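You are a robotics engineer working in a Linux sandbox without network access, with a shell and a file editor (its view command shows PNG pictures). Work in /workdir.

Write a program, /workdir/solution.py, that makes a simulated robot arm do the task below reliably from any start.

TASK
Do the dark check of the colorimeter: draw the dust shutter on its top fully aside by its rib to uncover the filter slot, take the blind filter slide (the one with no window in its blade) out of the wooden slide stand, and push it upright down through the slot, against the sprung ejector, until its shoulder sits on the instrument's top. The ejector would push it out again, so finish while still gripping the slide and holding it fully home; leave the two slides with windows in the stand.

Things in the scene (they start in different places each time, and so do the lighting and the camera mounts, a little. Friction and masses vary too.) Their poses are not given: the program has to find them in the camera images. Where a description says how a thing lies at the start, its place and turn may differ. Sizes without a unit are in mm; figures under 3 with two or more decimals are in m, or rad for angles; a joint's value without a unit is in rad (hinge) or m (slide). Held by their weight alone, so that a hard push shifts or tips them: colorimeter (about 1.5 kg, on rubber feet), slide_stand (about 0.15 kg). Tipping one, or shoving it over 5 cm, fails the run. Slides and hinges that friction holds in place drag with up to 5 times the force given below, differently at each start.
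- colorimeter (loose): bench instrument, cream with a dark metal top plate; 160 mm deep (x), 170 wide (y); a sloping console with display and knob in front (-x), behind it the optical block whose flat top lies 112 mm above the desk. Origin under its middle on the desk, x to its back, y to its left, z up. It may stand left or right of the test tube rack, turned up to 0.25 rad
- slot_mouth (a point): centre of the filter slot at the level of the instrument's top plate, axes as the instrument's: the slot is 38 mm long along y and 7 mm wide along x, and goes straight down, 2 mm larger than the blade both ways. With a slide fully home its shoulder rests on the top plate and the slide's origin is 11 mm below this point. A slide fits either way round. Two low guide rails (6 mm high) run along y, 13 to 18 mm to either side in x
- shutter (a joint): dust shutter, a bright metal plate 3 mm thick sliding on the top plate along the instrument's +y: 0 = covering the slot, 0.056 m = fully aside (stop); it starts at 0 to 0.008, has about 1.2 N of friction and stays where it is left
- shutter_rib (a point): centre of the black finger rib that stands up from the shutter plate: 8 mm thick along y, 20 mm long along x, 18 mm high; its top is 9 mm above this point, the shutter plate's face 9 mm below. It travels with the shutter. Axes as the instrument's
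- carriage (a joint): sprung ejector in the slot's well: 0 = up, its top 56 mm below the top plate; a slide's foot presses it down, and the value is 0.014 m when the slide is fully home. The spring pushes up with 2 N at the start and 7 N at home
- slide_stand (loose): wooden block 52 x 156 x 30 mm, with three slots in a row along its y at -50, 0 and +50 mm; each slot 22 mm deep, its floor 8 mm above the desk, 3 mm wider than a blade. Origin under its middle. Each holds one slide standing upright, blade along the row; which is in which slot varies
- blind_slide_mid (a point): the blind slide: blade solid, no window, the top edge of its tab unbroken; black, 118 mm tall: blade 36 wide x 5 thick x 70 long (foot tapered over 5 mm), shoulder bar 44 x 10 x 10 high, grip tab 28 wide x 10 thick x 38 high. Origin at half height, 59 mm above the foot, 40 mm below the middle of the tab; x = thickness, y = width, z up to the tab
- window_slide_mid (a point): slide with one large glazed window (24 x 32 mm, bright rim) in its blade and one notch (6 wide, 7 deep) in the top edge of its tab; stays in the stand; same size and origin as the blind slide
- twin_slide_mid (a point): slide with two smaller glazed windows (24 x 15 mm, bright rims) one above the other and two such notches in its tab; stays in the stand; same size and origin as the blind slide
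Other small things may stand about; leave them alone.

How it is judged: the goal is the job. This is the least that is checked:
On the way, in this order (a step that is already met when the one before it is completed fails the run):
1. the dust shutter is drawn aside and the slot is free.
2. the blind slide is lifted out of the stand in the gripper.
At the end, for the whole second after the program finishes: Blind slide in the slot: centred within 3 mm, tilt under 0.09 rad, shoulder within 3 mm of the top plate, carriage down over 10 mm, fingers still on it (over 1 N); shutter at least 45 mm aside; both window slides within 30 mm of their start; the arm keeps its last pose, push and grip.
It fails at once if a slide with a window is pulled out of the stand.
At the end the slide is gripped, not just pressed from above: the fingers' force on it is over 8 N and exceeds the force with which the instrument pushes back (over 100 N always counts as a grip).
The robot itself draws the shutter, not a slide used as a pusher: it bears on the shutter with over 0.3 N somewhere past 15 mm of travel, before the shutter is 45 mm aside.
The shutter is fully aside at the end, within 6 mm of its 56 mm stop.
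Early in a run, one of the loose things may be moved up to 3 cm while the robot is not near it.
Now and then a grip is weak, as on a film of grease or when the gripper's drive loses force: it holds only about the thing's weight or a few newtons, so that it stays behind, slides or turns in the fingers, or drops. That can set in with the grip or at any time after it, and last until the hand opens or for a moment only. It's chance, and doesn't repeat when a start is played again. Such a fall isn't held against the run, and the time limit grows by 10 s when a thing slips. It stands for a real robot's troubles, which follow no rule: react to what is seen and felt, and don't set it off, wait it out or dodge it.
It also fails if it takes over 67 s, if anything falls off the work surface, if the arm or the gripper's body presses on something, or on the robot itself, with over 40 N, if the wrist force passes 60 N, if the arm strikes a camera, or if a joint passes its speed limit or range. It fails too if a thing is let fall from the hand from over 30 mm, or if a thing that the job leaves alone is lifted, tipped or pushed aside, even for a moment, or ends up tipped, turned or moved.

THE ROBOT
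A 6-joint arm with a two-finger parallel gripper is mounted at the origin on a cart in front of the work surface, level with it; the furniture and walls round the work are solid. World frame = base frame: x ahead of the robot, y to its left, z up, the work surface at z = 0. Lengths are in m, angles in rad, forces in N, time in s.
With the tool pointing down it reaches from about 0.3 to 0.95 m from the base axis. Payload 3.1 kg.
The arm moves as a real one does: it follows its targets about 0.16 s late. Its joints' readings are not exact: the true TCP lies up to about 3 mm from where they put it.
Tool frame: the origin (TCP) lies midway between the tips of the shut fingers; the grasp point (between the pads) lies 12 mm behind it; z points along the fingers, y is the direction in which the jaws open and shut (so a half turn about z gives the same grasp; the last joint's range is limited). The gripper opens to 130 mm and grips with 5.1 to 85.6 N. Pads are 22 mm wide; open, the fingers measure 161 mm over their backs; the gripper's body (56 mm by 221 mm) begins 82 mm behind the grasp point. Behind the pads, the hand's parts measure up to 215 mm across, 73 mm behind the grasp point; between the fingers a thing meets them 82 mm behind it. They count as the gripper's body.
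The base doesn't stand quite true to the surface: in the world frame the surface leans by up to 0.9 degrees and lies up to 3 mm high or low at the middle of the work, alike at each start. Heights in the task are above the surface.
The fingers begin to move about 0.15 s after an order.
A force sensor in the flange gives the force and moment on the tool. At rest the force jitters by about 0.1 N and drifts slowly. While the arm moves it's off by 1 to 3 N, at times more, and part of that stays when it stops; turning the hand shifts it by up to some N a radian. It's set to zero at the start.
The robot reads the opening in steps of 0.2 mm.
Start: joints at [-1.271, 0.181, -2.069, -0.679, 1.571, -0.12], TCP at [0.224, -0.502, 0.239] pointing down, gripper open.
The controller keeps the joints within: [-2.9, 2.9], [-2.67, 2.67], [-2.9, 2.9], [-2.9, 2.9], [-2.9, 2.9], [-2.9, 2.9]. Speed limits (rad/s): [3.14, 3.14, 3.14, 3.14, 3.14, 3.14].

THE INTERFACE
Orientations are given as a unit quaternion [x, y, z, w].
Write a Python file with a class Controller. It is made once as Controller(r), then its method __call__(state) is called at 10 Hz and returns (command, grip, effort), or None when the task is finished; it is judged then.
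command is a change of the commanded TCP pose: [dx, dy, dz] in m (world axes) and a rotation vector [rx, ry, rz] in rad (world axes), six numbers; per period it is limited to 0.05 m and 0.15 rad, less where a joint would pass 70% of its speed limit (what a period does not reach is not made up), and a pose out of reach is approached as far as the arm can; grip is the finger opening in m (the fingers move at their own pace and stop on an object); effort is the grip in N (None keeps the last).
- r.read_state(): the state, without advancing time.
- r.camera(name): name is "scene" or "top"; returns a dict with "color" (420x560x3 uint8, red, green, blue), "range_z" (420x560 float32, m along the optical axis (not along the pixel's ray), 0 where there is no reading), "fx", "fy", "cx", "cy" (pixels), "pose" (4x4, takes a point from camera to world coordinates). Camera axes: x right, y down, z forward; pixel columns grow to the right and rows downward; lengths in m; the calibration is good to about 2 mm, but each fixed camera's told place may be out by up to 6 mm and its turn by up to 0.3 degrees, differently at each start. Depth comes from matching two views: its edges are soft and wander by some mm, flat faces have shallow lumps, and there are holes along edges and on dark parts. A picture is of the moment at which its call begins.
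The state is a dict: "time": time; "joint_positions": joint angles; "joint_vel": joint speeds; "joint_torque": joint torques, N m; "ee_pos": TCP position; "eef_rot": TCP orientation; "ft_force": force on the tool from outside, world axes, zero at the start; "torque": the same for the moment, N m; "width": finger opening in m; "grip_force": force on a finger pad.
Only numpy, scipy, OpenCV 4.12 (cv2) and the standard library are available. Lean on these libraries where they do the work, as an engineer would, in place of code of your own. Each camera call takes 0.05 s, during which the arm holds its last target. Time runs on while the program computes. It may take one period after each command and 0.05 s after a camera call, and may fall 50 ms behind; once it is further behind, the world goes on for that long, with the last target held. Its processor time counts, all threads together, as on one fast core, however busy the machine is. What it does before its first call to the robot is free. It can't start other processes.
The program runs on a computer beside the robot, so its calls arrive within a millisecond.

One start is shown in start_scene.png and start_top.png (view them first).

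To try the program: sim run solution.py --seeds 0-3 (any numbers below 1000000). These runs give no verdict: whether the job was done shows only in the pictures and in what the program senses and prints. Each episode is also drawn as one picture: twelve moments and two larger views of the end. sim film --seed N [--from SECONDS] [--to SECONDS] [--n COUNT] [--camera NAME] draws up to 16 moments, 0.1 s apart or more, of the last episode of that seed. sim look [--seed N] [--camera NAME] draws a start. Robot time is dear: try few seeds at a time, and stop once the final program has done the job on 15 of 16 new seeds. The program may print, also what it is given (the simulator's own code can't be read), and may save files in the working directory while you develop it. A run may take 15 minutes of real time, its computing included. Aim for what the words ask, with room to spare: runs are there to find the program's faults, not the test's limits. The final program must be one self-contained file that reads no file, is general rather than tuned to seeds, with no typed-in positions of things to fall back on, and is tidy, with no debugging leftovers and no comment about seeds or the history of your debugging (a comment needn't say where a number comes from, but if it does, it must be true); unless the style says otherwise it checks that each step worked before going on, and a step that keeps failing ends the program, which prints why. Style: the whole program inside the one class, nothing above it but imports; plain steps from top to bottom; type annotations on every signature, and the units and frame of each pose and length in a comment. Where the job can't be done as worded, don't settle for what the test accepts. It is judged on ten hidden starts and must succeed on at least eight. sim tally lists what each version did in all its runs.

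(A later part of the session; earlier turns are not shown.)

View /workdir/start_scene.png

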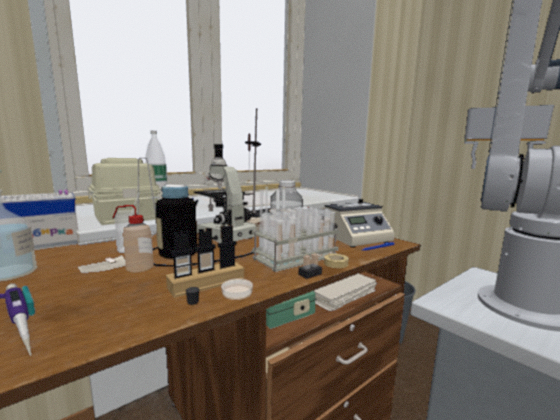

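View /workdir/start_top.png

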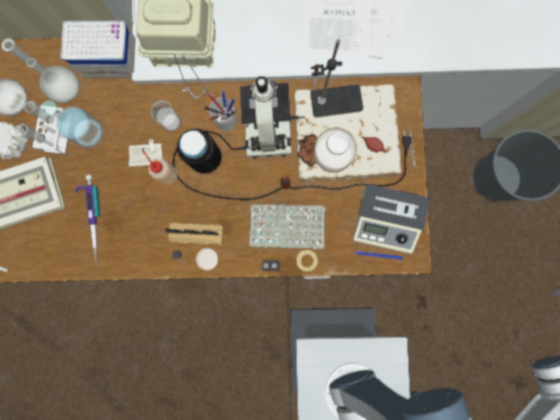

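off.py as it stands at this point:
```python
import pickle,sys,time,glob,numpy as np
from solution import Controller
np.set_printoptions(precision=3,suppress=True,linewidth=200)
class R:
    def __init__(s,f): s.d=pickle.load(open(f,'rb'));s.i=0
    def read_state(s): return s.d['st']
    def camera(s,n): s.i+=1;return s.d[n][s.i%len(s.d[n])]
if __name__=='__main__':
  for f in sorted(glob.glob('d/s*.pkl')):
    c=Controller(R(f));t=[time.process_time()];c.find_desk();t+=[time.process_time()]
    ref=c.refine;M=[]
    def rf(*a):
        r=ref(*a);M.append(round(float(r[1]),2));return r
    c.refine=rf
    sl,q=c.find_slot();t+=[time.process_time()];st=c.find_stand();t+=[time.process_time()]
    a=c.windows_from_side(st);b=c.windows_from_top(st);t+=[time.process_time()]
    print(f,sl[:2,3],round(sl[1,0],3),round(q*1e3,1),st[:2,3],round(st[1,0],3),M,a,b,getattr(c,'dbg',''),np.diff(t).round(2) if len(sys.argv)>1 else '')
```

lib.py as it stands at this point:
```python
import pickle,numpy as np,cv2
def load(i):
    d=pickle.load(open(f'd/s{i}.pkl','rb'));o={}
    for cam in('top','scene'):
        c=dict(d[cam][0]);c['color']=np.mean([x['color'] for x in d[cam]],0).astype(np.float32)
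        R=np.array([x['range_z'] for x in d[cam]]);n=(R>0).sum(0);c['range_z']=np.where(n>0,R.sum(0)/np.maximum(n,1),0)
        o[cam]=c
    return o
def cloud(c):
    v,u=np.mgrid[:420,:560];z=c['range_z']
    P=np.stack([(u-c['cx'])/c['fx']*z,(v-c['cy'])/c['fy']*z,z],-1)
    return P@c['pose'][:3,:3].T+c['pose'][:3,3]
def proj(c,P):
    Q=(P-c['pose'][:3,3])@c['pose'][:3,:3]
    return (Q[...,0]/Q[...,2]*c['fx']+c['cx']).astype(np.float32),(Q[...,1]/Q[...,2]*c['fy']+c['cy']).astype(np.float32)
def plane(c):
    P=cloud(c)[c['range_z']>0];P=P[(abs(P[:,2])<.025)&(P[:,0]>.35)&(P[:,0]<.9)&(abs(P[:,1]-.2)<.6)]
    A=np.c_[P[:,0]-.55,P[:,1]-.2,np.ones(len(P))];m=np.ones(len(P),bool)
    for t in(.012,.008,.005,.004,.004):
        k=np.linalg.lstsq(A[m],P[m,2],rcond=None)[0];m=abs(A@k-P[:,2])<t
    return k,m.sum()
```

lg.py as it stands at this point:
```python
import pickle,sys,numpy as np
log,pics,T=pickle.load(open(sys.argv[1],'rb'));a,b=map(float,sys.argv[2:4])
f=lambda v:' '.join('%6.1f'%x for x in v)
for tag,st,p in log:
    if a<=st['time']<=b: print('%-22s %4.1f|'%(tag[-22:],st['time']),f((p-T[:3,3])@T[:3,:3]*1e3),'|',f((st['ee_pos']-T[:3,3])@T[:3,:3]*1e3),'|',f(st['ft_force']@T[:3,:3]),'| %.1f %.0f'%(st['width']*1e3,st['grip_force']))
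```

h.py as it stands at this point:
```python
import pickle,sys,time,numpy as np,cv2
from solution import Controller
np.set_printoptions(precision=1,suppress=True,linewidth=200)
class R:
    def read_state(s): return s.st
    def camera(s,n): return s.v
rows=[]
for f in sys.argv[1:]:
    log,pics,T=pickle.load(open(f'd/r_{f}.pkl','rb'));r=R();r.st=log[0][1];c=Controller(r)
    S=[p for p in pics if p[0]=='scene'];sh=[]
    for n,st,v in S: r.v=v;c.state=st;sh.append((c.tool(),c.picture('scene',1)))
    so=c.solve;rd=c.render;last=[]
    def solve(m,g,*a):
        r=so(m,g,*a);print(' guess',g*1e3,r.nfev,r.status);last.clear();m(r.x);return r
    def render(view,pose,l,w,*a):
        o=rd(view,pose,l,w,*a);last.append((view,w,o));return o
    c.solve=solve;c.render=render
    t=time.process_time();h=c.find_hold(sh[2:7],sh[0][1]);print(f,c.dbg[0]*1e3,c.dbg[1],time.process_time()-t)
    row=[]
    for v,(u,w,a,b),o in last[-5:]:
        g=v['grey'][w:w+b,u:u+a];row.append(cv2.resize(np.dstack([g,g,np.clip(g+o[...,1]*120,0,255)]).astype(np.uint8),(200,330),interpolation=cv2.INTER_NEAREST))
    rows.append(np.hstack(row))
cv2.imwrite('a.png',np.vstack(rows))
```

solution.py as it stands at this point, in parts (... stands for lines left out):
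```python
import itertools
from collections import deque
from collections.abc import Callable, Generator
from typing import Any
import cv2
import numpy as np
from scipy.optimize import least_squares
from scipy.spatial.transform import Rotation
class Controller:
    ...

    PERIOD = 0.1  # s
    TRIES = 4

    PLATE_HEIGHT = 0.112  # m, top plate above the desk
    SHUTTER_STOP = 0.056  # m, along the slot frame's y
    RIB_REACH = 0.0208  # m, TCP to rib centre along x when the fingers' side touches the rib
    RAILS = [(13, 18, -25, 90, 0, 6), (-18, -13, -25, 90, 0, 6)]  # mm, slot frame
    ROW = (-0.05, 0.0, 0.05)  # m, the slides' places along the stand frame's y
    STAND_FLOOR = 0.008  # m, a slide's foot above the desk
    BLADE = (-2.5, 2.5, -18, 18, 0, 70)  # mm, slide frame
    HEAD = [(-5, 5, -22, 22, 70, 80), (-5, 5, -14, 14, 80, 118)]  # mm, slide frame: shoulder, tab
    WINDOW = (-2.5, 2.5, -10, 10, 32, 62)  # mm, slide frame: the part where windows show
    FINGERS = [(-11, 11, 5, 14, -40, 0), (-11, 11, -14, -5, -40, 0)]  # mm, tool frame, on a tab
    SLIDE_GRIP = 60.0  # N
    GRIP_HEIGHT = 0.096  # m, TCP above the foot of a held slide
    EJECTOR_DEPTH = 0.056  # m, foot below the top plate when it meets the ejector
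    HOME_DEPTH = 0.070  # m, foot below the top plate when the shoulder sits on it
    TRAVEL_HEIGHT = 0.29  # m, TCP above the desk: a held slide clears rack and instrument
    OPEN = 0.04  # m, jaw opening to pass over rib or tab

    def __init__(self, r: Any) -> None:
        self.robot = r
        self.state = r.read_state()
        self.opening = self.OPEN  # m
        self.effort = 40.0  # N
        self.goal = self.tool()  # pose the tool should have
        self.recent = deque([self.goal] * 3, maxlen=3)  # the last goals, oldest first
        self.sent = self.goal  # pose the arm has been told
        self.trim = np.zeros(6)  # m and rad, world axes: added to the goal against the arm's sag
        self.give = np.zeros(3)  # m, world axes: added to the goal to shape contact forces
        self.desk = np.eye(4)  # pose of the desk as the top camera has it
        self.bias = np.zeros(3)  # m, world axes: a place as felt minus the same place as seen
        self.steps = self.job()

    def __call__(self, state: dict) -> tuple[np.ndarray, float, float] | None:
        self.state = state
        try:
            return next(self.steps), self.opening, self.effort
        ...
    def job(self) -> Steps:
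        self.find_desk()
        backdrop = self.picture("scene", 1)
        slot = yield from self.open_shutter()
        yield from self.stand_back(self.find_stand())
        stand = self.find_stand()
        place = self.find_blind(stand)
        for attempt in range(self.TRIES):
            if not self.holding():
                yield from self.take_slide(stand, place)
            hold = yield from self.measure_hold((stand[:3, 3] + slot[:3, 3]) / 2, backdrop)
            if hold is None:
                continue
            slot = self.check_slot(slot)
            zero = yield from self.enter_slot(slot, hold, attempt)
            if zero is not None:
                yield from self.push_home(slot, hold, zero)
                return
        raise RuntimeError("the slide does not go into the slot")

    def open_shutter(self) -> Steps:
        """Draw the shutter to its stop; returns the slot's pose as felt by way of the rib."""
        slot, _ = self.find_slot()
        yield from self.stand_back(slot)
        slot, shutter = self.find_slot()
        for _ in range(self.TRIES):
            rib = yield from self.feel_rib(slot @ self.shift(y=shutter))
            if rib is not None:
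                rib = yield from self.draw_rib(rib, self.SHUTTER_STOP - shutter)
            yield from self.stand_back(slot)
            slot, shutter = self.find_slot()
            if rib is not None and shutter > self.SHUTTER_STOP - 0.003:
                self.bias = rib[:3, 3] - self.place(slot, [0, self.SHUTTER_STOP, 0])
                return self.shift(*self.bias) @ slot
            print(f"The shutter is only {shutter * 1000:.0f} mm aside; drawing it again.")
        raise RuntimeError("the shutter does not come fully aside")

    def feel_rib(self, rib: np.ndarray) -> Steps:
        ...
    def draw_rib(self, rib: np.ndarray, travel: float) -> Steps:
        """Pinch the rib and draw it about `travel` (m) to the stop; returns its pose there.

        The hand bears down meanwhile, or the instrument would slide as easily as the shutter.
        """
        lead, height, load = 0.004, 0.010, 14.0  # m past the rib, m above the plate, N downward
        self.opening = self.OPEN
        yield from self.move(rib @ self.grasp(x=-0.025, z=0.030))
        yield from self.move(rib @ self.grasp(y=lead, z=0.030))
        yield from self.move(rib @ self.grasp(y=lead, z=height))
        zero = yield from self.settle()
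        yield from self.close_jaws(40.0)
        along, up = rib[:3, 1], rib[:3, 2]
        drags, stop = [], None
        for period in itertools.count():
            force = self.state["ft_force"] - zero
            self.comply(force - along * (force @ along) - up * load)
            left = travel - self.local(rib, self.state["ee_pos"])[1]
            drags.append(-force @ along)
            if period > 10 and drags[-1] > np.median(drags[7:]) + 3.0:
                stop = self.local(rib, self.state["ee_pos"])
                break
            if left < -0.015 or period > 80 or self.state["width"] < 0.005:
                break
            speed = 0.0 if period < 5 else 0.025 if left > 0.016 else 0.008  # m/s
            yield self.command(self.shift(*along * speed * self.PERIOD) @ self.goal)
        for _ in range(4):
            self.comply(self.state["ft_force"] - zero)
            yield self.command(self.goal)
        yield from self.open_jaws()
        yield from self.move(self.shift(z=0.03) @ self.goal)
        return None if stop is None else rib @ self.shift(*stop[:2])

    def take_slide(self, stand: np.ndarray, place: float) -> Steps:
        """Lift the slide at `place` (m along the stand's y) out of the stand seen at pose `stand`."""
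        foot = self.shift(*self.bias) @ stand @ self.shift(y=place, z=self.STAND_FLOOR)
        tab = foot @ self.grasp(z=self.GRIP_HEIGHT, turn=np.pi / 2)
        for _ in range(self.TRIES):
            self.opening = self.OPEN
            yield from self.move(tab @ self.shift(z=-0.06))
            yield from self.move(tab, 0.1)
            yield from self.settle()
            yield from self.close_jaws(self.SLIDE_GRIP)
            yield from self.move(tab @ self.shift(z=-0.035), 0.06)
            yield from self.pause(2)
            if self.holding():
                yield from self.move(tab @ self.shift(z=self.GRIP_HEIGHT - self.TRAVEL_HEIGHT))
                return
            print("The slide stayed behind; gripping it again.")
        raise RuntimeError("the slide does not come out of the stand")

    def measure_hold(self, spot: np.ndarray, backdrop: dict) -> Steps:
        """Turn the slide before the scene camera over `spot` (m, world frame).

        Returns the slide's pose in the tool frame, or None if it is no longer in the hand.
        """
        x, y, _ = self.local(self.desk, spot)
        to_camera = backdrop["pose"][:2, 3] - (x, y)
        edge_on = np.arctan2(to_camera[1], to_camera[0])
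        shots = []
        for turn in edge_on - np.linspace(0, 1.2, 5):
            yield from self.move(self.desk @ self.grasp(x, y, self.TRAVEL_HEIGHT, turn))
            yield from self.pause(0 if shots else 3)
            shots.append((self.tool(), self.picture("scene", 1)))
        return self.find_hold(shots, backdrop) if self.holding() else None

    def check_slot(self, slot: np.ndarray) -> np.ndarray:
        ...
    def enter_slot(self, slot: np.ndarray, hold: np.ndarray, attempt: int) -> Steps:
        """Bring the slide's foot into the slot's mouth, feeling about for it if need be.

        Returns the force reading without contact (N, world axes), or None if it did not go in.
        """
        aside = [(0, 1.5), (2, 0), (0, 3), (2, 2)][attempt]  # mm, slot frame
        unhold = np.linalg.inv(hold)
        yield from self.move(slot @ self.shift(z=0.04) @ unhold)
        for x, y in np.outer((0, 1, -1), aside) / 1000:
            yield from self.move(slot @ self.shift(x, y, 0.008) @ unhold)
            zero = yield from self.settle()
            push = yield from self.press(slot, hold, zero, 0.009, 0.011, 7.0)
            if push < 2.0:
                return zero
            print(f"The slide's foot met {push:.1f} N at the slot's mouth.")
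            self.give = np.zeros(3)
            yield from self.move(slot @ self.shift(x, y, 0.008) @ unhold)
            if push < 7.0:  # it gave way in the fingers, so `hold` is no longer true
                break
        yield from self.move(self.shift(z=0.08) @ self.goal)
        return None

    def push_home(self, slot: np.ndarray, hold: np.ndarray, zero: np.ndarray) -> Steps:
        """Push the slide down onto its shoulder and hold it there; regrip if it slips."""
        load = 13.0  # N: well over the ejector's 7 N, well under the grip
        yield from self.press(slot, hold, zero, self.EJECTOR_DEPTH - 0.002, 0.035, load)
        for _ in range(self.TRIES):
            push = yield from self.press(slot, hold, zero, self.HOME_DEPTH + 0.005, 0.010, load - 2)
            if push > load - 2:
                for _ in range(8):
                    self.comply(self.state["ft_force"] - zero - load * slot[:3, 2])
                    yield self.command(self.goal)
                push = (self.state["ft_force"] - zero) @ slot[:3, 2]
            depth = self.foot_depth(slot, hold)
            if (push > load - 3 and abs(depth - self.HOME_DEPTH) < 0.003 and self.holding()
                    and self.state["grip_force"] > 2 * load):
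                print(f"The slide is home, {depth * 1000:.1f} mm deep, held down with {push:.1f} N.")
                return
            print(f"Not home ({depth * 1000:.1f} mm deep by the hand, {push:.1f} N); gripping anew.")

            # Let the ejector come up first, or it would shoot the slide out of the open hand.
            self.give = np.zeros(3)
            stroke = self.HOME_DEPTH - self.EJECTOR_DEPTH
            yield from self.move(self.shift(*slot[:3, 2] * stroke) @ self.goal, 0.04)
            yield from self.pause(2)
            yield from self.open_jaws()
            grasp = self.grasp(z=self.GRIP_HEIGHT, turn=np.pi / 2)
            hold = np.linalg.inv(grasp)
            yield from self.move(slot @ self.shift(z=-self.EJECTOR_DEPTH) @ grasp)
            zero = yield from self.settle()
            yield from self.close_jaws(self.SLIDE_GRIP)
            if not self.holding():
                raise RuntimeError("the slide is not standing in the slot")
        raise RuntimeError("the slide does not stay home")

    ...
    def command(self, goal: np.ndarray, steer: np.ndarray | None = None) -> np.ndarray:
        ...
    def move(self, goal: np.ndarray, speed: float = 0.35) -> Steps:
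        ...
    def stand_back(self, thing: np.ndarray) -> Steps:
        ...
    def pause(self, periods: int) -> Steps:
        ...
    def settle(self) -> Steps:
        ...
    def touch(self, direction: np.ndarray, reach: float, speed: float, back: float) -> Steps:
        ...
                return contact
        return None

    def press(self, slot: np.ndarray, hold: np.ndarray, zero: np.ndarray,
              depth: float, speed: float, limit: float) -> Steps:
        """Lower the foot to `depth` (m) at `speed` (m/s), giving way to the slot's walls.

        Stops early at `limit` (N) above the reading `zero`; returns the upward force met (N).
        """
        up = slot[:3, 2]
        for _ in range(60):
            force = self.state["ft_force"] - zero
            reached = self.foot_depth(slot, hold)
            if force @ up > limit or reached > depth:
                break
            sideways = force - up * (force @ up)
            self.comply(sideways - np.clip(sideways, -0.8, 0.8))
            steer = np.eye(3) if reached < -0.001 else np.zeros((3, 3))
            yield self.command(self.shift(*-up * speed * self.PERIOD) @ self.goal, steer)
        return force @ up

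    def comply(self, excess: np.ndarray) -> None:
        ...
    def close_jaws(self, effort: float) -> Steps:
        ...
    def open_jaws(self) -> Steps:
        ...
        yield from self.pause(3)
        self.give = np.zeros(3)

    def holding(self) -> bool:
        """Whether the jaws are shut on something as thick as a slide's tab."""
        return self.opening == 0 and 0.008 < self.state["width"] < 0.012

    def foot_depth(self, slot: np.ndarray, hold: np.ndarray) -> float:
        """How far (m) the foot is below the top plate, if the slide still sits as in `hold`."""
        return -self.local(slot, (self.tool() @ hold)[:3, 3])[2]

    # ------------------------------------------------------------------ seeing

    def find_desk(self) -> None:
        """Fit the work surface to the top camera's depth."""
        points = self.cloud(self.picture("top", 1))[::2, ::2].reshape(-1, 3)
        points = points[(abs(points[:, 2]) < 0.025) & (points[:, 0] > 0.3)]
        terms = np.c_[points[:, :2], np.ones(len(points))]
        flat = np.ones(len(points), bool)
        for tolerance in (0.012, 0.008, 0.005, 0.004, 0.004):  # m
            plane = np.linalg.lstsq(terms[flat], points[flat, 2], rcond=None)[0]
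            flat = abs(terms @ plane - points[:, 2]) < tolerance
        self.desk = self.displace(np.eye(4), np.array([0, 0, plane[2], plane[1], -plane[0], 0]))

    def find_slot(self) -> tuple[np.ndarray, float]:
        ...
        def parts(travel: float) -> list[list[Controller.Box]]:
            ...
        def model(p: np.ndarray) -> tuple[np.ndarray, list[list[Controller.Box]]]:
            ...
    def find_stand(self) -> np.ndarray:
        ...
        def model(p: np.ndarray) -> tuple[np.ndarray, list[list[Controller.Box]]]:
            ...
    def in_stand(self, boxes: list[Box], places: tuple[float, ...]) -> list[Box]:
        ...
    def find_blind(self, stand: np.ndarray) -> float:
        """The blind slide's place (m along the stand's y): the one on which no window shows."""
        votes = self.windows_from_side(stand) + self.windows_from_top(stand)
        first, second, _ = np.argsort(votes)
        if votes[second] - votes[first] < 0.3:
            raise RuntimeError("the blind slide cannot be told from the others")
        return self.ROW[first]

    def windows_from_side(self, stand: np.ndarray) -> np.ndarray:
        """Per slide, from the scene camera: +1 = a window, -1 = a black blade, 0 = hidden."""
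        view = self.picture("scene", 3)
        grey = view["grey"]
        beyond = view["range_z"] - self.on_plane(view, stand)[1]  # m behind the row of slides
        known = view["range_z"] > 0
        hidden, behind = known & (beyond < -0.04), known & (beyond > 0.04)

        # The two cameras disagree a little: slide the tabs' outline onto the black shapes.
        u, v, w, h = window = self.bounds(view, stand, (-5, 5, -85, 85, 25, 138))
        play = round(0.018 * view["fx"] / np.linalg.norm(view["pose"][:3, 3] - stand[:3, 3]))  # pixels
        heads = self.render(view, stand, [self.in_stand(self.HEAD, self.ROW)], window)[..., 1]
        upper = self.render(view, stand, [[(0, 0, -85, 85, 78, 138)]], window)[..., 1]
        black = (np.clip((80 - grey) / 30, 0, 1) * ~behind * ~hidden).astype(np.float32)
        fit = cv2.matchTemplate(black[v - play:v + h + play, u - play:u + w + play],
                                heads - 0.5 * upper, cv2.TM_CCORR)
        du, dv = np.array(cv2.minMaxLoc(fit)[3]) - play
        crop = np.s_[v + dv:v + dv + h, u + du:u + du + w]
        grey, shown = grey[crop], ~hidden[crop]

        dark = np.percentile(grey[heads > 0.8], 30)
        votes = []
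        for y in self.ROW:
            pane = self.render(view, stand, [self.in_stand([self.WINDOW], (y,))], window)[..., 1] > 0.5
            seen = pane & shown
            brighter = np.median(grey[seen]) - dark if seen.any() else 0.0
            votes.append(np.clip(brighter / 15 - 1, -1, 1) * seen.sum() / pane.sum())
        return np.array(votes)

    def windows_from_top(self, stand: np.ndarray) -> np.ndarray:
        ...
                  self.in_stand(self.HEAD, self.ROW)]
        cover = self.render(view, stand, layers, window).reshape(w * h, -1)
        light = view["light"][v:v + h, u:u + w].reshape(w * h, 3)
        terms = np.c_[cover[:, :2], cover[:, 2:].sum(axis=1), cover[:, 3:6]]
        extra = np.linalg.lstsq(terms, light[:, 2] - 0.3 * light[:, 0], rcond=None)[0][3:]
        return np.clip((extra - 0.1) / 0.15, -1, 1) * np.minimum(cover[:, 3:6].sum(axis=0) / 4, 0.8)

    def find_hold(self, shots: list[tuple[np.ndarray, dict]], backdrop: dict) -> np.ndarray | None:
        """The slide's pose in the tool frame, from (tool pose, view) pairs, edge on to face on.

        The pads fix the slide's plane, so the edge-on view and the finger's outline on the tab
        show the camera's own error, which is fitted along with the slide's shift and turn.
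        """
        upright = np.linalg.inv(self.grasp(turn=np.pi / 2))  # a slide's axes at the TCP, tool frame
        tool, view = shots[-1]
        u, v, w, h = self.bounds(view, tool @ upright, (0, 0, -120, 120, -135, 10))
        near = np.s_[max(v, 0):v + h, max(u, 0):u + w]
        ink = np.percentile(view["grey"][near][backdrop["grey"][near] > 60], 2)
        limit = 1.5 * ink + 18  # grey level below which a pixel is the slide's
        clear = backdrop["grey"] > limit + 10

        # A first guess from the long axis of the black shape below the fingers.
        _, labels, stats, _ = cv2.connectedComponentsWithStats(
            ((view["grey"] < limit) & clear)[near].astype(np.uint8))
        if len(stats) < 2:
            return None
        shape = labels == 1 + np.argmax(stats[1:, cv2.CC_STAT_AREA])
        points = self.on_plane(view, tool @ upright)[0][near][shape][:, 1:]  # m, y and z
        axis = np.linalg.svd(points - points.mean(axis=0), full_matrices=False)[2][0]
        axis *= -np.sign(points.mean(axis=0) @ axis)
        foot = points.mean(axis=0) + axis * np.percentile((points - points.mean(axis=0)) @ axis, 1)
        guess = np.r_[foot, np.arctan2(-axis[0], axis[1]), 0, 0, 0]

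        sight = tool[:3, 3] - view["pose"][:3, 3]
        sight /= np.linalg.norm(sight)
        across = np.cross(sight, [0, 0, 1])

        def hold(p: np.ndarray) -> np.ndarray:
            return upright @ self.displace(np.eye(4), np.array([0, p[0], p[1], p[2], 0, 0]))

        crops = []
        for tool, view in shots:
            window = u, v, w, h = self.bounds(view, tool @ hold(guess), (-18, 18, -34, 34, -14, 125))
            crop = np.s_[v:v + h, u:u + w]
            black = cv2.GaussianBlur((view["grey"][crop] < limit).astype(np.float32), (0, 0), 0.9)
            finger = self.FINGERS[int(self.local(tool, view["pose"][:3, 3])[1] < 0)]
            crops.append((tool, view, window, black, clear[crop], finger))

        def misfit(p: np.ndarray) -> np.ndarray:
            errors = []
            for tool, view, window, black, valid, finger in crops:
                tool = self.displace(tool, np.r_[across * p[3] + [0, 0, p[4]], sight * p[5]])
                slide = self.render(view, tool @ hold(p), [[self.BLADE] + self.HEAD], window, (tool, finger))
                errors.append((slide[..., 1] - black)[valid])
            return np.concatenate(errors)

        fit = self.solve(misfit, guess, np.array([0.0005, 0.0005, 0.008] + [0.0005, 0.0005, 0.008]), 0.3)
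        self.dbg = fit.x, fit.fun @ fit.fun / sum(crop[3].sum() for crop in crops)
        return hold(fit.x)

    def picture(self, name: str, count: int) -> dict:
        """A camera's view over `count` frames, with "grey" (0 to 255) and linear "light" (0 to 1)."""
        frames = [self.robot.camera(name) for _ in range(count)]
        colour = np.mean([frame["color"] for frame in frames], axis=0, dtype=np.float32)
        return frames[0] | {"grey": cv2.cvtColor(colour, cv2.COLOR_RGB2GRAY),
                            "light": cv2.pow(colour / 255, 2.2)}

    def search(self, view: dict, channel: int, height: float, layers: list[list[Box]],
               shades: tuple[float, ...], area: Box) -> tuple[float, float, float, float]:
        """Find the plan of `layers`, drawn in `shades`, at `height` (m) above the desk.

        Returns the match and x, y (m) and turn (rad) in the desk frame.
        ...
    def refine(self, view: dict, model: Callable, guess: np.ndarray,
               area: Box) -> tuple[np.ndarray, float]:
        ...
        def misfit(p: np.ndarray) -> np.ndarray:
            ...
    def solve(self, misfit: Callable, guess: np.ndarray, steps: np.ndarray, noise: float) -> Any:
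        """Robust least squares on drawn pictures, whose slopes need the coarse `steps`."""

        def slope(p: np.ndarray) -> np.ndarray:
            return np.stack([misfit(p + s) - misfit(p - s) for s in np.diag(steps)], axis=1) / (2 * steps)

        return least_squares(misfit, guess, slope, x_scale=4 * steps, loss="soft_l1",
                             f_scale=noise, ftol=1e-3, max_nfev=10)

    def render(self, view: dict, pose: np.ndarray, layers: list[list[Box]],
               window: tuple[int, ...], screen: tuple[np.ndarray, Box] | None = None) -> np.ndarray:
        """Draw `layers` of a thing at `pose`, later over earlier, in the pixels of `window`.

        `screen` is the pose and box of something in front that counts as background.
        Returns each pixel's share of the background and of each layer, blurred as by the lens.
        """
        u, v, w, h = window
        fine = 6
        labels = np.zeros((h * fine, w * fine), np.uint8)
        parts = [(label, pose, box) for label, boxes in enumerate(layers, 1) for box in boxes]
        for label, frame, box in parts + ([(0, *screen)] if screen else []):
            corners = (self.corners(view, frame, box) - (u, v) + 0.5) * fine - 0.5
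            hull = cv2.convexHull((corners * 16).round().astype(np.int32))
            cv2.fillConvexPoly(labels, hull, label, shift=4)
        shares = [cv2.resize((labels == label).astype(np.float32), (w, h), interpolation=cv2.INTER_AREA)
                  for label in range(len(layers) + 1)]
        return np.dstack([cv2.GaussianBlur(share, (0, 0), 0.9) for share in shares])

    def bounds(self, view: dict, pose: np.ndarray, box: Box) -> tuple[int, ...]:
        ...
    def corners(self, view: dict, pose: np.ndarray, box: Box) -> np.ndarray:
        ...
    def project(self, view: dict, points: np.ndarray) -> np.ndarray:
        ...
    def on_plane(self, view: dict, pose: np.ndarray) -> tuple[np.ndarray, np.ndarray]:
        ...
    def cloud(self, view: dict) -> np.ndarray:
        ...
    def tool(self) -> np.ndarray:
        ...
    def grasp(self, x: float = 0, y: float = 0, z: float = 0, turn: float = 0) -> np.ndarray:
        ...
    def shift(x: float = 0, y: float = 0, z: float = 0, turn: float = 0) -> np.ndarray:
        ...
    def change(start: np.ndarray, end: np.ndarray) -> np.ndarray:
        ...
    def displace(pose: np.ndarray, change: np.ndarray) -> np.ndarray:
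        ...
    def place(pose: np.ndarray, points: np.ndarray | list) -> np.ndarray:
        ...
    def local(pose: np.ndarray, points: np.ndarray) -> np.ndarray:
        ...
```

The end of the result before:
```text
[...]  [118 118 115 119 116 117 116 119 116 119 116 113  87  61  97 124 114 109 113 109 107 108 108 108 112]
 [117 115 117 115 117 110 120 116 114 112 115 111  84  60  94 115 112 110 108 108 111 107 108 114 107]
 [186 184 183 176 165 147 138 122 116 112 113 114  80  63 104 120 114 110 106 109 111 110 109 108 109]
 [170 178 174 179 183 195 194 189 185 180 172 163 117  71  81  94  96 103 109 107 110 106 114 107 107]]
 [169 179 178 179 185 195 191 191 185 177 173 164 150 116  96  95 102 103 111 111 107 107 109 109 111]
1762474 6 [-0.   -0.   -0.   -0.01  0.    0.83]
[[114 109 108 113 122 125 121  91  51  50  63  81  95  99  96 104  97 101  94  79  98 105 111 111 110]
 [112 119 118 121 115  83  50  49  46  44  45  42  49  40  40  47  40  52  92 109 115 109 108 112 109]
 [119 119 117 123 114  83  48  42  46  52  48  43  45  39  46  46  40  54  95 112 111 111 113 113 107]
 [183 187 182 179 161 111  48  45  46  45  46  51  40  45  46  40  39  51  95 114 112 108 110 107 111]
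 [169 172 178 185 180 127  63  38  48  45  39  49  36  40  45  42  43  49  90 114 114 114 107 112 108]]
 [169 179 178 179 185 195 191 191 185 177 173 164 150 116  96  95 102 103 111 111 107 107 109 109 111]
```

```bash
cd /workdir; python3 - <<'E'
s=open('solution.py').read()
def rep(a,b):
    global s
    assert s.count(a)==1,(s.count(a),a)
    s=s.replace(a,b)
rep("(13, 18, -25, 90, 0, 6), (-18, -13, -25, 90, 0, 6)","(13, 18, -23, 92, 0, 6), (-18, -13, -23, 92, 0, 6)")
a=s.index("        points = self.cloud(self.picture(");b=s.index("        self.desk = self.displace")
s=s[:a]+'''        points = self.cloud(self.picture("top", 1))[::3, ::3].reshape(-1, 3)
        points = points[(abs(points[:, 2]) < 0.025) & (points[:, 0] > 0.3) & (points[:, 0] < 0.9)]
        terms = np.c_[points[:, :2], np.ones(len(points))]

        def misfit(plane: np.ndarray) -> np.ndarray:
            return terms @ plane - points[:, 2]

        plane = least_squares(misfit, [0, 0, np.median(points[:, 2])], loss="arctan", f_scale=0.007).x
'''+s[b:]
a=s.index("    def find_hold");b=s.index("    def picture(")
s=s[:a]+'''    def find_hold(self, shots: list[tuple[np.ndarray, dict]], backdrop: dict) -> np.ndarray | None:
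        """The slide's pose in the tool frame, from (tool pose, view) pairs, edge on to face on.

        The camera's own error drops out: up and down by the fingertip's edge on the black tab,
        sideways by the edge-on view, since the pads fix the slide's plane.
        """
        upright = np.linalg.inv(self.grasp(turn=np.pi / 2))  # a slide's axes at the TCP, tool frame
        tool, view = shots[-1]
        points = self.on_plane(view, tool @ upright)[0][..., 1:]  # m, y and z from the TCP
        near = (np.linalg.norm(points, axis=2) < 0.135) & (points[..., 1] < 0.02)
        near &= backdrop["grey"] > 60
        dark = 1.3 * np.percentile(view["grey"][near], 4) + 22  # grey level
        _, labels, stats, _ = cv2.connectedComponentsWithStats((near & (view["grey"] < dark)).astype(np.uint8))
        if len(stats) < 2:
            return None
        shape = labels == 1 + np.argmax(stats[1:, cv2.CC_STAT_AREA])
        ink = np.median(view["grey"][shape])

        # A first guess from the long axis of that black shape.
        middle = points[shape].mean(axis=0)
        axis = np.linalg.svd(points[shape] - middle, full_matrices=False)[2][0]
        axis *= -np.sign(middle @ axis)
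        foot = middle + axis * np.percentile((points[shape] - middle) @ axis, 1)
        guess = np.r_[foot, np.arctan2(-axis[0], axis[1]), 0, 0]

        # The black shape's top edge, where the near finger hides it, is the height of the TCP.
        side = np.sign(self.local(tool @ upright, view["pose"][:3, 3])[0])
        finger = self.on_plane(view, tool @ upright @ self.shift(x=side * 0.01))[0]
        columns = shape & (abs(finger[..., 1]) < 0.008)
        if not columns.any():
            return None
        tips = np.median([finger[columns[:, u], u, 2].max() for u in np.flatnonzero(columns.any(axis=0))])
        tips += 0.001  # m, from the middle of the last black pixel to its edge

        def hold(p: np.ndarray) -> np.ndarray:
            return upright @ self.displace(np.eye(4), np.array([0, p[0], p[1], p[2], 0, 0]))

        sight = tool[:3, 3] - view["pose"][:3, 3]
        sight /= np.linalg.norm(sight)
        across = np.cross(sight, [0, 0, 1])
        crops = []
        for tool, view in shots:
            u, v, w, h = self.bounds(view, tool @ hold(guess), (-18, 18, -34, 34, -12, 90))
            top = max(v, round(self.project(view, tool[:3, 3] + [0, 0, tips - 0.006])[1]))
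            crop = np.s_[top:v + h, u:u + w]
            crops.append((tool, view, (u, top, w, v + h - top), view["grey"][crop], backdrop["grey"][crop]))

        def misfit(p: np.ndarray) -> np.ndarray:
            errors = []
            for tool, view, window, grey, behind in crops:
                pose = self.displace(tool, np.r_[across * p[3], sight * p[4]]) @ hold(p)
                cover = self.render(view, pose, [[self.BLADE] + self.HEAD], window)[..., 1]
                errors.append((behind + cover * (ink - behind) - grey).ravel())
            return np.concatenate(errors)

        fit = self.solve(misfit, guess, np.array([0.0005, 0.0005, 0.008, 0.0005, 0.008]), 15.0)
        self.dbg = np.r_[fit.x - [0, tips, 0, 0, 0], tips], fit.fun.std()
        return hold(fit.x - [0, tips, 0, 0, 0])

'''+s[b:]
rep('''               window: tuple[int, ...], screen: tuple[np.ndarray, Box] | None = None) -> np.ndarray:
        """Draw `layers` of a thing at `pose`, later over earlier, in the pixels of `window`.

        `screen` is the pose and box of something in front that counts as background.
''','''               window: tuple[int, ...]) -> np.ndarray:
        """Draw `layers` of a thing at `pose`, later over earlier, in the pixels of `window`.

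''')
rep('''        parts = [(label, pose, box) for label, boxes in enumerate(layers, 1) for box in boxes]
        for label, frame, box in parts + ([(0, *screen)] if screen else []):
            corners = (self.corners(view, frame, box) - (u, v) + 0.5) * fine - 0.5
            hull = cv2.convexHull((corners * 16).round().astype(np.int32))
            cv2.fillConvexPoly(labels, hull, label, shift=4)
''','''        for label, boxes in enumerate(layers, 1):
            for box in boxes:
                corners = (self.corners(view, pose, box) - (u, v) + 0.5) * fine - 0.5
                hull = cv2.convexHull((corners * 16).round().astype(np.int32))
                cv2.fillConvexPoly(labels, hull, label, shift=4)
''')
rep('''    FINGERS = [(-11, 11, 5, 14, -40, 0), (-11, 11, -14, -5, -40, 0)]  # mm, tool frame, on a tab
''','')
rep("ftol=1e-3, max_nfev=10","ftol=1e-4, max_nfev=15")
open('solution.py','w').write(s)
E
sed -i 's/c.dbg\[0\]\*1e3,c.dbg\[1\]/c.dbg[0]*1e3,c.dbg[1]/' h.py
OMP_NUM_THREADS=1 python3 h.py 2307170 3848149 1762474 6988890
sed -i 's/print(f,sl/print(f,c.desk[2,[0,1,3]],sl/' off.py; OMP_NUM_THREADS=1 python3 off.py t
```

```text
 guess [   3.3 -102.   -12.8    0.     0. ] 15 0
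2307170 [  4.5 -92.4  33.2  -0.2  -9.2 -11.1] 13.484278 0.164757685
 guess [ -0.8 -97.7 -14.2   0.    0. ] 15 0
3848149 [ -1.5 -97.5  -7.8   1.7  40.4  -1.4] 11.743246 0.156189334
 guess [ -1.4 -88.8 -43.9   0.    0. ] 15 0
1762474 [  3.5 -88.1  27.5   1.5 -16.8  -1.5] 7.4614444 0.11564299200000017
 guess [  0.5 -93.7  21.3   0.    0. ] 15 0
6988890 [ -4.9 -95.6  22.7  -3.1  17.4  -0.5] 13.134499 0.12748296800000003
d/s0.pkl [-0.011 -0.002  0.008] [ 0.497 -0.141] -0.241 6.1 [0.472 0.463] 0.113 [0.97, 0.96] [ 1. -1.  1.] [ 0.521 -0.514  0.493]  [0.05 0.15 0.07 0.05]
d/s1.pkl [-0.013  0.001  0.007] [0.556 0.393] 0.221 4.8 [ 0.472 -0.029] -0.047 [0.96, 0.97] [-0.993  1.     0.446] [-0.222  0.243  0.215]  [0.04 0.14 0.09 0.05]
d/s2.pkl [-0.009 -0.001  0.009] [ 0.481 -0.162] -0.204 7.9 [0.54  0.417] -0.221 [0.97, 0.92] [ 1.    -0.952  1.   ] [ 0.299 -0.354  0.347]  [0.04 0.15 0.06 0.05]
d/s3.pkl [-0.011 -0.006  0.012] [0.515 0.449] 0.04 1.8 [ 0.529 -0.06 ] -0.168 [0.96, 0.95] [-1.  1. -0.] [-0.8  0.8  0.8]  [0.04 0.12 0.05 0.03]
d/s4.pkl [-0.012 -0.    -0.004] [ 0.509 -0.131] -0.213 5.7 [0.479 0.495] -0.166 [0.97, 0.97] [ 1. -1.  1.] [-0. -0. -0.]  [0.03 0.09 0.05 0.04]
d/s5.pkl [-0.012 -0.003  0.007] [0.506 0.473] -0.111 6.9 [ 0.543 -0.099] -0.221 [0.97, 0.91] [ 1.  1. -0.] [ 0.8  0.8 -0.8]  [0.04 0.1  0.05 0.04]
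```

```bash
cd /workdir; cat > h3.py <<'E'
import pickle,sys,numpy as np,cv2
from lib import proj
np.set_printoptions(linewidth=200)
log,pics,T=pickle.load(open(f'd/r_2307170.pkl','rb'));S=[p for p in pics if p[0]=='scene']
n,st,v=S[6];u,w=proj(v,st['ee_pos']);print(u,w,proj(v,st['ee_pos']-[0,0,.096]));u,w=int(u),int(w);g=cv2.cvtColor(v['color'],cv2.COLOR_RGB2GRAY)
print(g[w-2:w+8,u-9:u+10]);print(g[w+34:w+46,u-9:u+10])
print(cv2.cvtColor(S[0][2]['color'],cv2.COLOR_RGB2GRAY)[w+34:w+46,u-9:u+10])
E
python3 h3.py; python3 lg.py d/r_2307170.pkl 31 35.5 | cut -c8-
```

```text
292.64532 139.40523 (np.float32(291.91345), np.float32(174.49062))
[[111 110 113 108  75  33   5  36 100 123 113 102 102 108 100  96  94 124 141]
 [112 111 111 105  77  29  15  50 101 121 109 104 102 100 100  94  89 119 140]
 [114 115 107 105  76  28  14  44 104 118 112 105 105 104 104  98  89 117 137]
 [112 113 106 101  75  34   4  49 104 119 111 106 105 104  99  96  87 116 141]
 [113 109 109 104  76  34   7  40  96 112 106 107 106 101 102  96  92 121 137]
 [113 113 107 105  75  28   9  34  76  89  92  83  87  87 110 117 111 126 144]
 [111 112 115 108  79  28  13  21  38  46  46  41  41  64 110 135 140 137 144]
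 [113 113 127 119  76  31  16   8  16  13  10  13  11  48 118 140 145 145 139]
 [110 114 121 115  77  39   3   7  20  11  10  25   8  56 119 141 147 142 144]
 [112 116 125 114  79  26  18  21  17  21  12  13  16  53 119 147 143 139 142]]
[[134 117  73  33  18  17  18   5  15  11  18  24  17   6  57 114 138 140 141]
 [144 115  65  29   3   0  14  14   0  22  10  18  12  19  53 116 139 143 142]
 [121  85  40  16   4  10  11  12  19  17   0  14   5  15  54 120 138 142 139]
 [104  75  39  19  11  17   2  18   4  10  11   9   5  30  81 125 139 144 145]
 [ 98  74  59  36  33  30  26  35  43  45  44  40  42  60 109 135 143 140 133]
 [ 98  76  90  91  86  84  82  92 101 115 116 110 101 102 123 141 144 143 143]
 [ 84  77 109 127 127 133 132 146 152 164 157 154 150 142 153 159 161 156 154]
 [ 89  94 130 151 159 163 162 159 164 163 155 159 155 154 168 179 172 167 159]
 [111 108 144 165 174 172 175 173 172 173 171 170 169 168 169 171 170 162 156]
 [117 117 134 165 177 179 177 178 176 171 176 172 173 177 172 174 172 168 168]
 [128 112 115 151 170 173 179 175 173 175 177 177 174 175 171 177 174 176 174]
 [121 113 107 140 153 165 180 178 176 174 175 174 178 173 177 175 177 180 174]]
[[126 114 110 113 113 106 113 124 133 137 138 139 143 141 139 138 142 142 138]
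 [139 120 107 106 107 111 110 113 119 137 139 140 139 141 141 143 142 139 142]
 [118  90  80  86  92  87  89  91 103 126 141 143 141 143 142 143 142 143 142]
 [103  72  73  87  91  85  86  89 103 129 140 139 136 141 139 136 140 140 136]
 [ 97  80  79  94  93  94  92  91 102 127 140 141 147 138 138 142 138 141 139]
 [ 95  77  91 106 103 106 109 116 125 143 149 152 149 143 141 143 137 140 143]
 [ 81  79 110 126 132 131 131 142 152 161 159 160 155 148 149 158 157 156 155]
 [ 84  92 126 154 153 158 156 161 162 166 158 153 155 156 161 178 176 169 161]
 [108 109 143 168 174 171 173 170 169 168 171 167 168 166 170 173 171 157 155]
 [121 117 136 163 175 174 176 176 174 173 176 177 174 174 177 171 171 168 169]
 [120 118 114 152 173 179 180 179 177 179 174 176 177 178 177 174 171 175 178]
 [121 113 109 134 155 165 176 172 174 174 177 173 172 174 173 179 176 179 177]]
lot/settle      31.0|   -0.1    2.7   97.9 |   -0.3    3.1   98.2 |   -3.6    1.9   -0.6 | 9.7 60
lot/settle      31.1|   -0.1    2.7   97.9 |   -0.3    3.0   98.1 |   -3.3    1.9   -0.5 | 9.7 60
lot/settle      31.2|   -0.1    2.7   97.9 |   -0.3    2.9   97.9 |   -3.3    2.0   -0.6 | 9.7 60
lot/settle      31.3|   -0.1    2.7   97.9 |   -0.3    2.9   97.8 |   -3.1    2.0   -0.4 | 9.7 60
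lot/press       31.4|   -0.1    2.7   96.8 |   -0.3    2.7   97.6 |   -3.3    2.1   -0.4 | 9.7 60
lot/press       31.5|   -0.1    2.7   95.7 |   -0.3    2.6   97.5 |   -3.5    2.0   -0.2 | 9.7 60
lot/press       31.6|   -0.1    2.7   94.6 |   -0.0    2.4   97.2 |   -3.2    2.1   -0.5 | 9.7 60
lot/press       31.7|   -0.1    2.7   93.5 |    0.1    2.3   96.3 |   -3.5    1.7   -0.0 | 9.7 60
lot/press       31.8|   -0.1    2.7   92.4 |   -0.1    2.0   95.3 |   -3.0    1.9   -0.5 | 9.7 60
lot/press       31.9|   -0.1    2.7   91.3 |   -0.2    1.6   94.2 |   -3.5    2.1   -0.6 | 9.7 60
lot/press       32.0|   -0.1    2.7   90.2 |   -0.2    1.6   93.2 |   -4.2    1.1    0.5 | 9.7 60
lot/press       32.1|   -0.1    2.7   89.1 |    0.2    1.7   92.5 |   -3.8   -0.9    1.1 | 9.7 60
lot/press       32.2|   -0.1    2.7   88.0 |    0.0    1.8   91.1 |   -3.4   -2.3    1.2 | 9.7 60
lot/press       32.3|   -0.1    2.7   86.9 |    0.1    1.9   90.0 |   -3.3   -3.0    1.7 | 9.7 60
lot/press       32.4|   -0.1    2.7   85.8 |    0.1    1.8   88.9 |   -4.0   -4.1    1.3 | 9.7 60
lot/press       32.5|   -0.1    2.7   84.7 |    0.2    1.7   87.8 |   -3.7   -4.1    1.6 | 9.7 60
lot/press       32.6|   -0.1    2.7   83.6 |    0.2    1.6   86.8 |   -3.7   -4.5    1.8 | 9.7 60
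lot/press       32.7|   -0.1    2.7   82.5 |    0.2    1.5   85.7 |   -3.8   -4.1    1.6 | 9.7 60
lot/press       32.8|   -0.1    2.7   81.4 |    0.3    1.4   84.6 |   -3.9   -3.7    1.8 | 9.7 60
lot/press       32.9|   -0.1    2.7   80.3 |    0.3    1.3   83.5 |   -4.0   -3.9    1.3 | 9.7 60
lot/press       33.0|   -0.1    2.7   79.2 |    0.3    1.2   82.4 |   -3.7   -3.5    1.5 | 9.7 60
lot/press       33.1|   -0.1    2.7   78.1 |    0.3    1.1   81.3 |   -3.6   -3.5    1.2 | 9.7 60
me/press        33.2|   -0.1    2.7   74.6 |    0.3    1.0   80.2 |   -3.7   -3.6    1.1 | 9.7 60
me/press        33.3|   -0.1    2.7   71.1 |    0.4    0.9   79.0 |   -3.8   -2.8    1.5 | 9.7 60
me/press        33.4|   -0.1    2.7   67.6 |    0.5    0.8   76.6 |   -3.2   -3.0    1.5 | 9.7 60
me/press        33.5|   -0.1    2.7   64.1 |    0.6    0.7   73.4 |   -4.2   -3.5    1.9 | 9.7 60
me/press        33.6|   -0.1    2.7   60.6 |    0.6    0.6   70.0 |   -4.0   -3.4    1.7 | 9.7 60
me/press        33.7|   -0.1    2.7   57.1 |    0.7    0.4   66.6 |   -3.1   -4.2    1.2 | 9.7 60
me/press        33.8|   -0.1    2.7   53.6 |    0.8    0.3   63.1 |   -4.1   -4.2    1.8 | 9.7 60
me/press        33.9|   -0.1    2.7   50.1 |    0.8    0.1   59.7 |   -3.3   -4.6    1.1 | 9.7 60
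me/press        34.0|   -0.1    2.7   46.6 |    0.9   -0.0   56.2 |   -3.2   -3.7    1.2 | 9.7 60
me/press        34.1|   -0.1    2.7   43.1 |    0.9   -0.2   52.8 |   -3.2   -4.0    2.2 | 9.7 60
me/press        34.2|   -0.1    2.7   39.6 |    1.0   -0.4   49.3 |   -2.7   -4.2    1.6 | 9.7 60
me/press        34.3|   -0.1    2.7   36.1 |    1.0   -0.5   45.9 |   -3.6   -3.9    2.4 | 9.7 60
me/press        34.4|   -0.1    2.7   32.6 |    1.0   -0.7   42.4 |   -3.8   -3.6    2.1 | 9.7 60
me/press        34.5|   -0.1    2.7   29.1 |    1.2   -0.9   39.2 |   -6.4   -3.4    5.3 | 9.7 60
me/press        34.6|   -0.1    2.7   28.1 |    1.2   -1.1   35.8 |   -7.6   -3.1    6.6 | 9.7 60
me/press        34.7|   -0.1    2.7   27.1 |    1.2   -1.2   32.6 |   -7.7   -3.7    7.1 | 9.7 60
me/press        34.8|   -0.1    2.7   26.1 |    1.1   -1.4   30.6 |   -7.4   -3.5    8.4 | 9.7 60
me/press        34.9|   -0.1    2.7   25.1 |    1.1   -1.5   29.3 |   -7.1   -3.0    8.4 | 9.7 60
me/press        35.0|   -0.1    2.7   24.1 |    1.0   -1.5   28.2 |   -6.6   -2.7    8.1 | 9.7 60
me              35.1|   -0.1    2.7   24.1 |    1.2   -1.7   27.6 |  -10.6   -1.6   16.5 | 9.7 60
me              35.2|   -0.1    2.7   24.1 |    1.4   -1.8   27.4 |  -14.6   -0.5   24.2 | 9.7 60
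me              35.3|   -0.1    2.7   24.1 |    1.4   -1.8   27.4 |  -14.4    0.1   25.4 | 9.7 60
me              35.4|   -0.1    2.7   24.1 |    1.4   -1.8   27.4 |  -14.2    0.4   25.1 | 9.7 60
```

```bash
cd /workdir; python3 - <<'E'
s=open('solution.py').read()
def rep(a,b):
    global s
    assert s.count(a)==1,(s.count(a),a)
    s=s.replace(a,b)
a=s.index("        yield from self.stand_back(self.find_stand())");b=s.index("            hold = yield from")
s=s[:a]+'''        stand, place = self.find_stand(), None
        for attempt in range(self.TRIES):
            if not self.holding():
                yield from self.stand_back(stand)
                stand = self.find_stand()
                if place is None:
                    place = self.find_blind(stand)
                elif not self.stands_at(stand, place):
                    raise RuntimeError("the slide has fallen and is not back in its place in the stand")
                yield from self.take_slide(stand, place)
            if not self.holding():
                print("The slide slipped out of the fingers.")
                continue
'''+s[b:]
a=s.index("        for _ in range(self.TRIES):\n            self.opening = self.OPEN\n            yield from self.move(tab @");b=s.index("    def measure_hold")
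s=s[:a]+'''        self.opening = self.OPEN
        yield from self.move(tab @ self.shift(z=-0.06))
        for _ in range(self.TRIES):
            yield from self.move(tab, 0.1)
            yield from self.settle()
            yield from self.close_jaws(self.SLIDE_GRIP)
            yield from self.move(tab @ self.shift(z=-0.014), 0.05)  # the foot is still in its slot
            if self.holding() and self.firm():
                yield from self.move(tab @ self.shift(z=self.GRIP_HEIGHT - self.TRAVEL_HEIGHT), 0.25)
                return
            print("The grip on the slide is not firm; gripping anew.")
            yield from self.open_jaws()
        raise RuntimeError("the fingers get no firm grip on the slide")

'''+s[b:]
rep('''        shots = []
''','''        # A slight lean makes the slide's edges cross the pixel columns, which sharpens the fit.
        lean = 0.12 * np.array([0, 0, 0, np.cos(edge_on), np.sin(edge_on), 0])
        shots = []
''')
rep("self.move(self.desk @ self.grasp(x, y, self.TRAVEL_HEIGHT, turn))","self.move(self.displace(self.desk @ self.grasp(x, y, self.TRAVEL_HEIGHT, turn), lean))")
rep("axis[1]), 0, 0]","axis[1]), 0]")
rep('''        sight = tool[:3, 3] - view["pose"][:3, 3]
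        sight /= np.linalg.norm(sight)
        across = np.cross(sight, [0, 0, 1])
''','''        across = view["pose"][:3, 0]
''')
rep("self.displace(tool, np.r_[across * p[3], sight * p[4]]) @ hold(p)","self.shift(*across * p[3]) @ tool @ hold(p)")
rep("0.008, 0.0005, 0.008]), 15.0)","0.008, 0.0005]), 15.0)")
s=s.replace("[0, tips, 0, 0, 0]","[0, tips, 0, 0]")
s=s.replace("self.shift(x, y, 0.008)","self.shift(x, y, 0.011)")
rep('''            push = yield from self.press(slot, hold, zero, 0.009, 0.011, 7.0)
            if push < 2.0:
                return zero
''','''            push, sideways = yield from self.press(slot, hold, zero, 0.010, 0.012, 7.0)
            if push < min(2.0 + 0.5 * sideways, 7.0):  # no more than rubbing on the slot's walls
                return zero
''')
rep("returns the upward force met (N).","returns the upward and sideways force (N).")
rep('''            reached = self.foot_depth(slot, hold)
            if force @ up > limit or reached > depth:
                break
            sideways = force - up * (force @ up)
''','''            sideways = force - up * (force @ up)
            reached = self.foot_depth(slot, hold)
            if force @ up > limit or reached > depth:
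                break
''')
rep("        return force @ up\n","        return force @ up, np.linalg.norm(sideways)\n")
rep("self.EJECTOR_DEPTH - 0.002, 0.035, load)","self.EJECTOR_DEPTH - 0.004, 0.035, load)")
rep("push = yield from self.press(slot, hold, zero, self.HOME_DEPTH + 0.005, 0.010, load - 2)","push, _ = yield from self.press(slot, hold, zero, self.HOME_DEPTH + 0.006, 0.008, load - 2)")
rep('''            if (push > load - 3 and abs(depth - self.HOME_DEPTH) < 0.003 and self.holding()
                    and self.state["grip_force"] > 2 * load):
''','''            if push > load - 3 and abs(depth - self.HOME_DEPTH) < 0.005 and self.holding() and self.firm():
''')
rep("SLIDE_GRIP = 60.0","SLIDE_GRIP = 70.0")
rep('''    def foot_depth(''','''    def firm(self) -> bool:
        """Whether the pads press about as hard as they were told to."""
        return self.state["grip_force"] > 0.6 * self.effort

    def foot_depth(''')
rep('''    def windows_from_side(''','''    def stands_at(self, stand: np.ndarray, place: float) -> bool:
        """Whether a slide's black head shows upright at `place` (m along the stand's y)."""
        view = self.picture("top", 1)
        window = u, v, w, h = self.bounds(view, stand, (-26, 26, -78, 78, 30, 126))
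        layers = [[(-26, 26, -78, 78, 30, 30)], self.in_stand(self.HEAD, (place,))]
        cover = self.render(view, stand, layers, window)
        grey = view["grey"][v:v + h, u:u + w]
        return np.mean(grey[cover[..., 2] > 0.7]) < 0.55 * np.median(grey[cover[..., 1] > 0.7])

    def windows_from_side(''')
open('solution.py','w').write(s)
E
sed -i 's/print(f,c.desk/print([c.stands_at(st,y) for y in c.ROW],f,c.desk/' off.py; python3 off.py | cut -c1-60
cat solution.py tail.py > dev.py; sim run dev.py --seeds 6-11
```

```text
[np.True_, np.True_, np.True_] d/s0.pkl [-0.011 -0.002  0.00
[np.True_, np.True_, np.True_] d/s1.pkl [-0.013  0.001  0.00
[np.True_, np.True_, np.True_] d/s2.pkl [-0.009 -0.001  0.00
[np.True_, np.True_, np.True_] d/s3.pkl [-0.011 -0.006  0.01
[np.True_, np.True_, np.True_] d/s4.pkl [-0.012 -0.    -0.00
[np.True_, np.True_, np.True_] d/s5.pkl [-0.012 -0.003  0.00
seed 6: ran (43.37 s, 0.17 s of it while the program computed)
  peaks (forces smoothed over 0.04 s; joint_speed as a share of its limit): {'wrist_N': 25.51, 'joint_speed': 0.47}
  printed:
    0.0 slot [ 0.5214 -0.1375  0.1117] -0.061 2.3
    2.0 slot [ 0.5214 -0.1377  0.1117] -0.06 2.5
    17.4 slot [ 0.5215 -0.1376  0.1117] -0.059 57.0
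    17.4 stand [ 0.5595  0.4315 -0.0035] -0.086 bias [2.6 1.2 1.6]
    20.2 stand [ 0.5595  0.4315 -0.0035] -0.085 bias [2.6 1.2 1.6]
     side [ 1.   -0.82  1.  ] top [ 0.8 -0.8  0.8]
    29.4 hold (array([ -0. , -85.3,   3.3,  -3.6,  -5. ]), np.float32(6.396)) 0.14
    29.4 slot [ 0.5215 -0.1372  0.1117] -0.058 56.6
    Not home (61.3 mm deep by the hand, 23.2 N); gripping anew.
    The slide is home, 69.6 mm deep, held down with 24.2 N.
    /workdir/d/r_8313231.pkl end 42.1
seed 7: ran (40.85 s, 0.05 s of it while the program computed)
  peaks (forces smoothed over 0.04 s; joint_speed as a share of its limit): {'wrist_N': 23.71, 'joint_speed': 0.39}
  printed:
    0.0 slot [0.5011 0.3873 0.1085] -0.133 5.1
    4.2 slot [0.5011 0.387  0.1085] -0.131 5.5
    19.7 slot [0.5009 0.3869 0.1085] -0.135 56.7
    19.7 stand [ 0.4733 -0.0855 -0.0021] 0.164 bias [4.9 2.4 4.1]
    22.1 stand [ 0.4733 -0.0855 -0.0021] 0.163 bias [4.9 2.4 4.1]
     side [-1.  1.  1.] top [-0. -0. -0.]
    31.6 hold (array([ -2.4, -93.5,   0.1,   4.7,  -5.3]), np.float32(6.697)) 0.1
    31.6 slot [0.5009 0.387  0.1085] -0.135 56.6
    The slide is home, 67.2 mm deep, held down with 23.0 N.
    /workdir/d/r_9216876.pkl end 39.5
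seed 8: ran (39.43 s, 0.13 s of it while the program computed)
  peaks (forces smoothed over 0.04 s; joint_speed as a share of its limit): {'wrist_N': 22.26, 'joint_speed': 0.48}
  printed:
    0.0 slot [ 0.5177 -0.1563  0.1173] 0.14 3.7
    1.9 slot [ 0.5178 -0.1563  0.1173] 0.141 3.7
    17.9 slot [ 0.5173 -0.1549  0.1173] 0.144 56.7
    17.9 stand [0.5417 0.4345 0.0032] -0.073 bias [ 3.7  2.  -4.1]
    20.9 stand [0.5417 0.4344 0.0032] -0.073 bias [ 3.7  2.  -4.1]
     side [ 1. -1.  1.] top [ 0.8 -0.8  0.8]
    30.2 hold (array([  2.7, -92.1,  -9.1,   3.7,   0.7]), np.float32(6.146)) 0.15
    30.2 slot [ 0.5174 -0.1547  0.1173] 0.145 56.4
    The slide is home, 67.0 mm deep, held down with 18.1 N.
    /workdir/d/r_4967496.pkl end 38.1
seed 9: ran (40.15 s, 0.15 s of it while the program computed)
  peaks (forces smoothed over 0.04 s; joint_speed as a share of its limit): {'wrist_N': 23.88, 'joint_speed': 0.38}
  printed:
    0.0 slot [0.5565 0.4072 0.1149] 0.135 7.8
    4.3 slot [0.5565 0.4074 0.1149] 0.136 7.7
    19.1 slot [0.5566 0.4072 0.1149] 0.137 56.2
    19.1 stand [ 0.5438 -0.0772  0.0043] 0.207 bias [-3.   0.  -2.8]
    21.6 stand [ 0.5438 -0.0772  0.0043] 0.207 bias [-3.   0.  -2.8]
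     side [ 1.   -1.    0.14] top [ 0.68 -0.67  0.65]
    31.0 hold (array([ -3.3, -93.2,  10.9,   3. ,  -5.9]), np.float32(9.603)) 0.13
    31.0 slot [0.5566 0.407  0.1149] 0.137 56.4
    The slide is home, 66.5 mm deep, held down with 23.0 N.
    /workdir/d/r_4372045.pkl end 38.9
seed 10: ran (39.04 s, 0.14 s of it while the program computed)
  peaks (forces smoothed over 0.04 s; joint_speed as a share of its limit): {'wrist_N': 24.21, 'joint_speed': 0.44}
  printed:
    0.0 slot [ 0.5388 -0.1534  0.1076] -0.175 2.9
    2.0 slot [ 0.5388 -0.1531  0.1076] -0.175 2.6
    16.7 slot [ 0.5388 -0.1523  0.1076] -0.175 56.2
    16.7 stand [ 0.4853  0.4734 -0.0023] 0.166 bias [ 2.5 -2.6  5.3]
    19.7 stand [ 0.4852  0.4734 -0.0023] 0.166 bias [ 2.5 -2.6  5.3]
     side [ 1. -1.  1.] top [ 0.8  -0.77  0.8 ]
    29.3 hold (array([  1.2, -98.1,   9.2,   2.6,   0.4]), np.float32(6.3)) 0.15
    29.3 slot [ 0.5388 -0.1522  0.1076] -0.175 56.2
    The slide is home, 69.6 mm deep, held down with 16.6 N.
    /workdir/d/r_7010459.pkl end 37.7
seed 11: ran (39.54 s, 0.34 s of it while the program computed)
  peaks (forces smoothed over 0.04 s; joint_speed as a share of its limit): {'wrist_N': 20.78, 'joint_speed': 0.47}
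  printed:
    0.0 slot [ 0.4945 -0.1359  0.1149] -0.234 5.3
    2.0 slot [ 0.4945 -0.1359  0.1149] -0.234 5.4
    18.5 slot [ 0.4945 -0.1362  0.1149] -0.232 57.0
    18.5 stand [0.4911 0.4531 0.0013] -0.185 bias [10.8  0.3 -1.7]
    21.5 stand [0.4911 0.4531 0.0013] -0.185 bias [10.8  0.3 -1.7]
     side [ 1.    1.   -0.92] top [-0. -0. -0.]
    30.7 hold (array([  3.8, -90.4,  21.2,   2.7,  -5.8]), np.float32(11.34)) 0.14
    30.7 slot [ 0.4945 -0.136   0.1149] -0.233 56.8
    The slide is home, 65.2 mm deep, held down with 20.4 N.
    /workdir/d/r_4423170.pkl end 38.2
seed 6 drawn, picture: /workdir/pics/film_20_6.png
seed 7 drawn, picture: /workdir/pics/film_20_7.png
seed 8 drawn, picture: /workdir/pics/film_20_8.png
seed 9 drawn, picture: /workdir/pics/film_20_9.png
seed 10 drawn, picture: /workdir/pics/film_20_10.png
seed 11 drawn, picture: /workdir/pics/film_20_11.png
6 run
```

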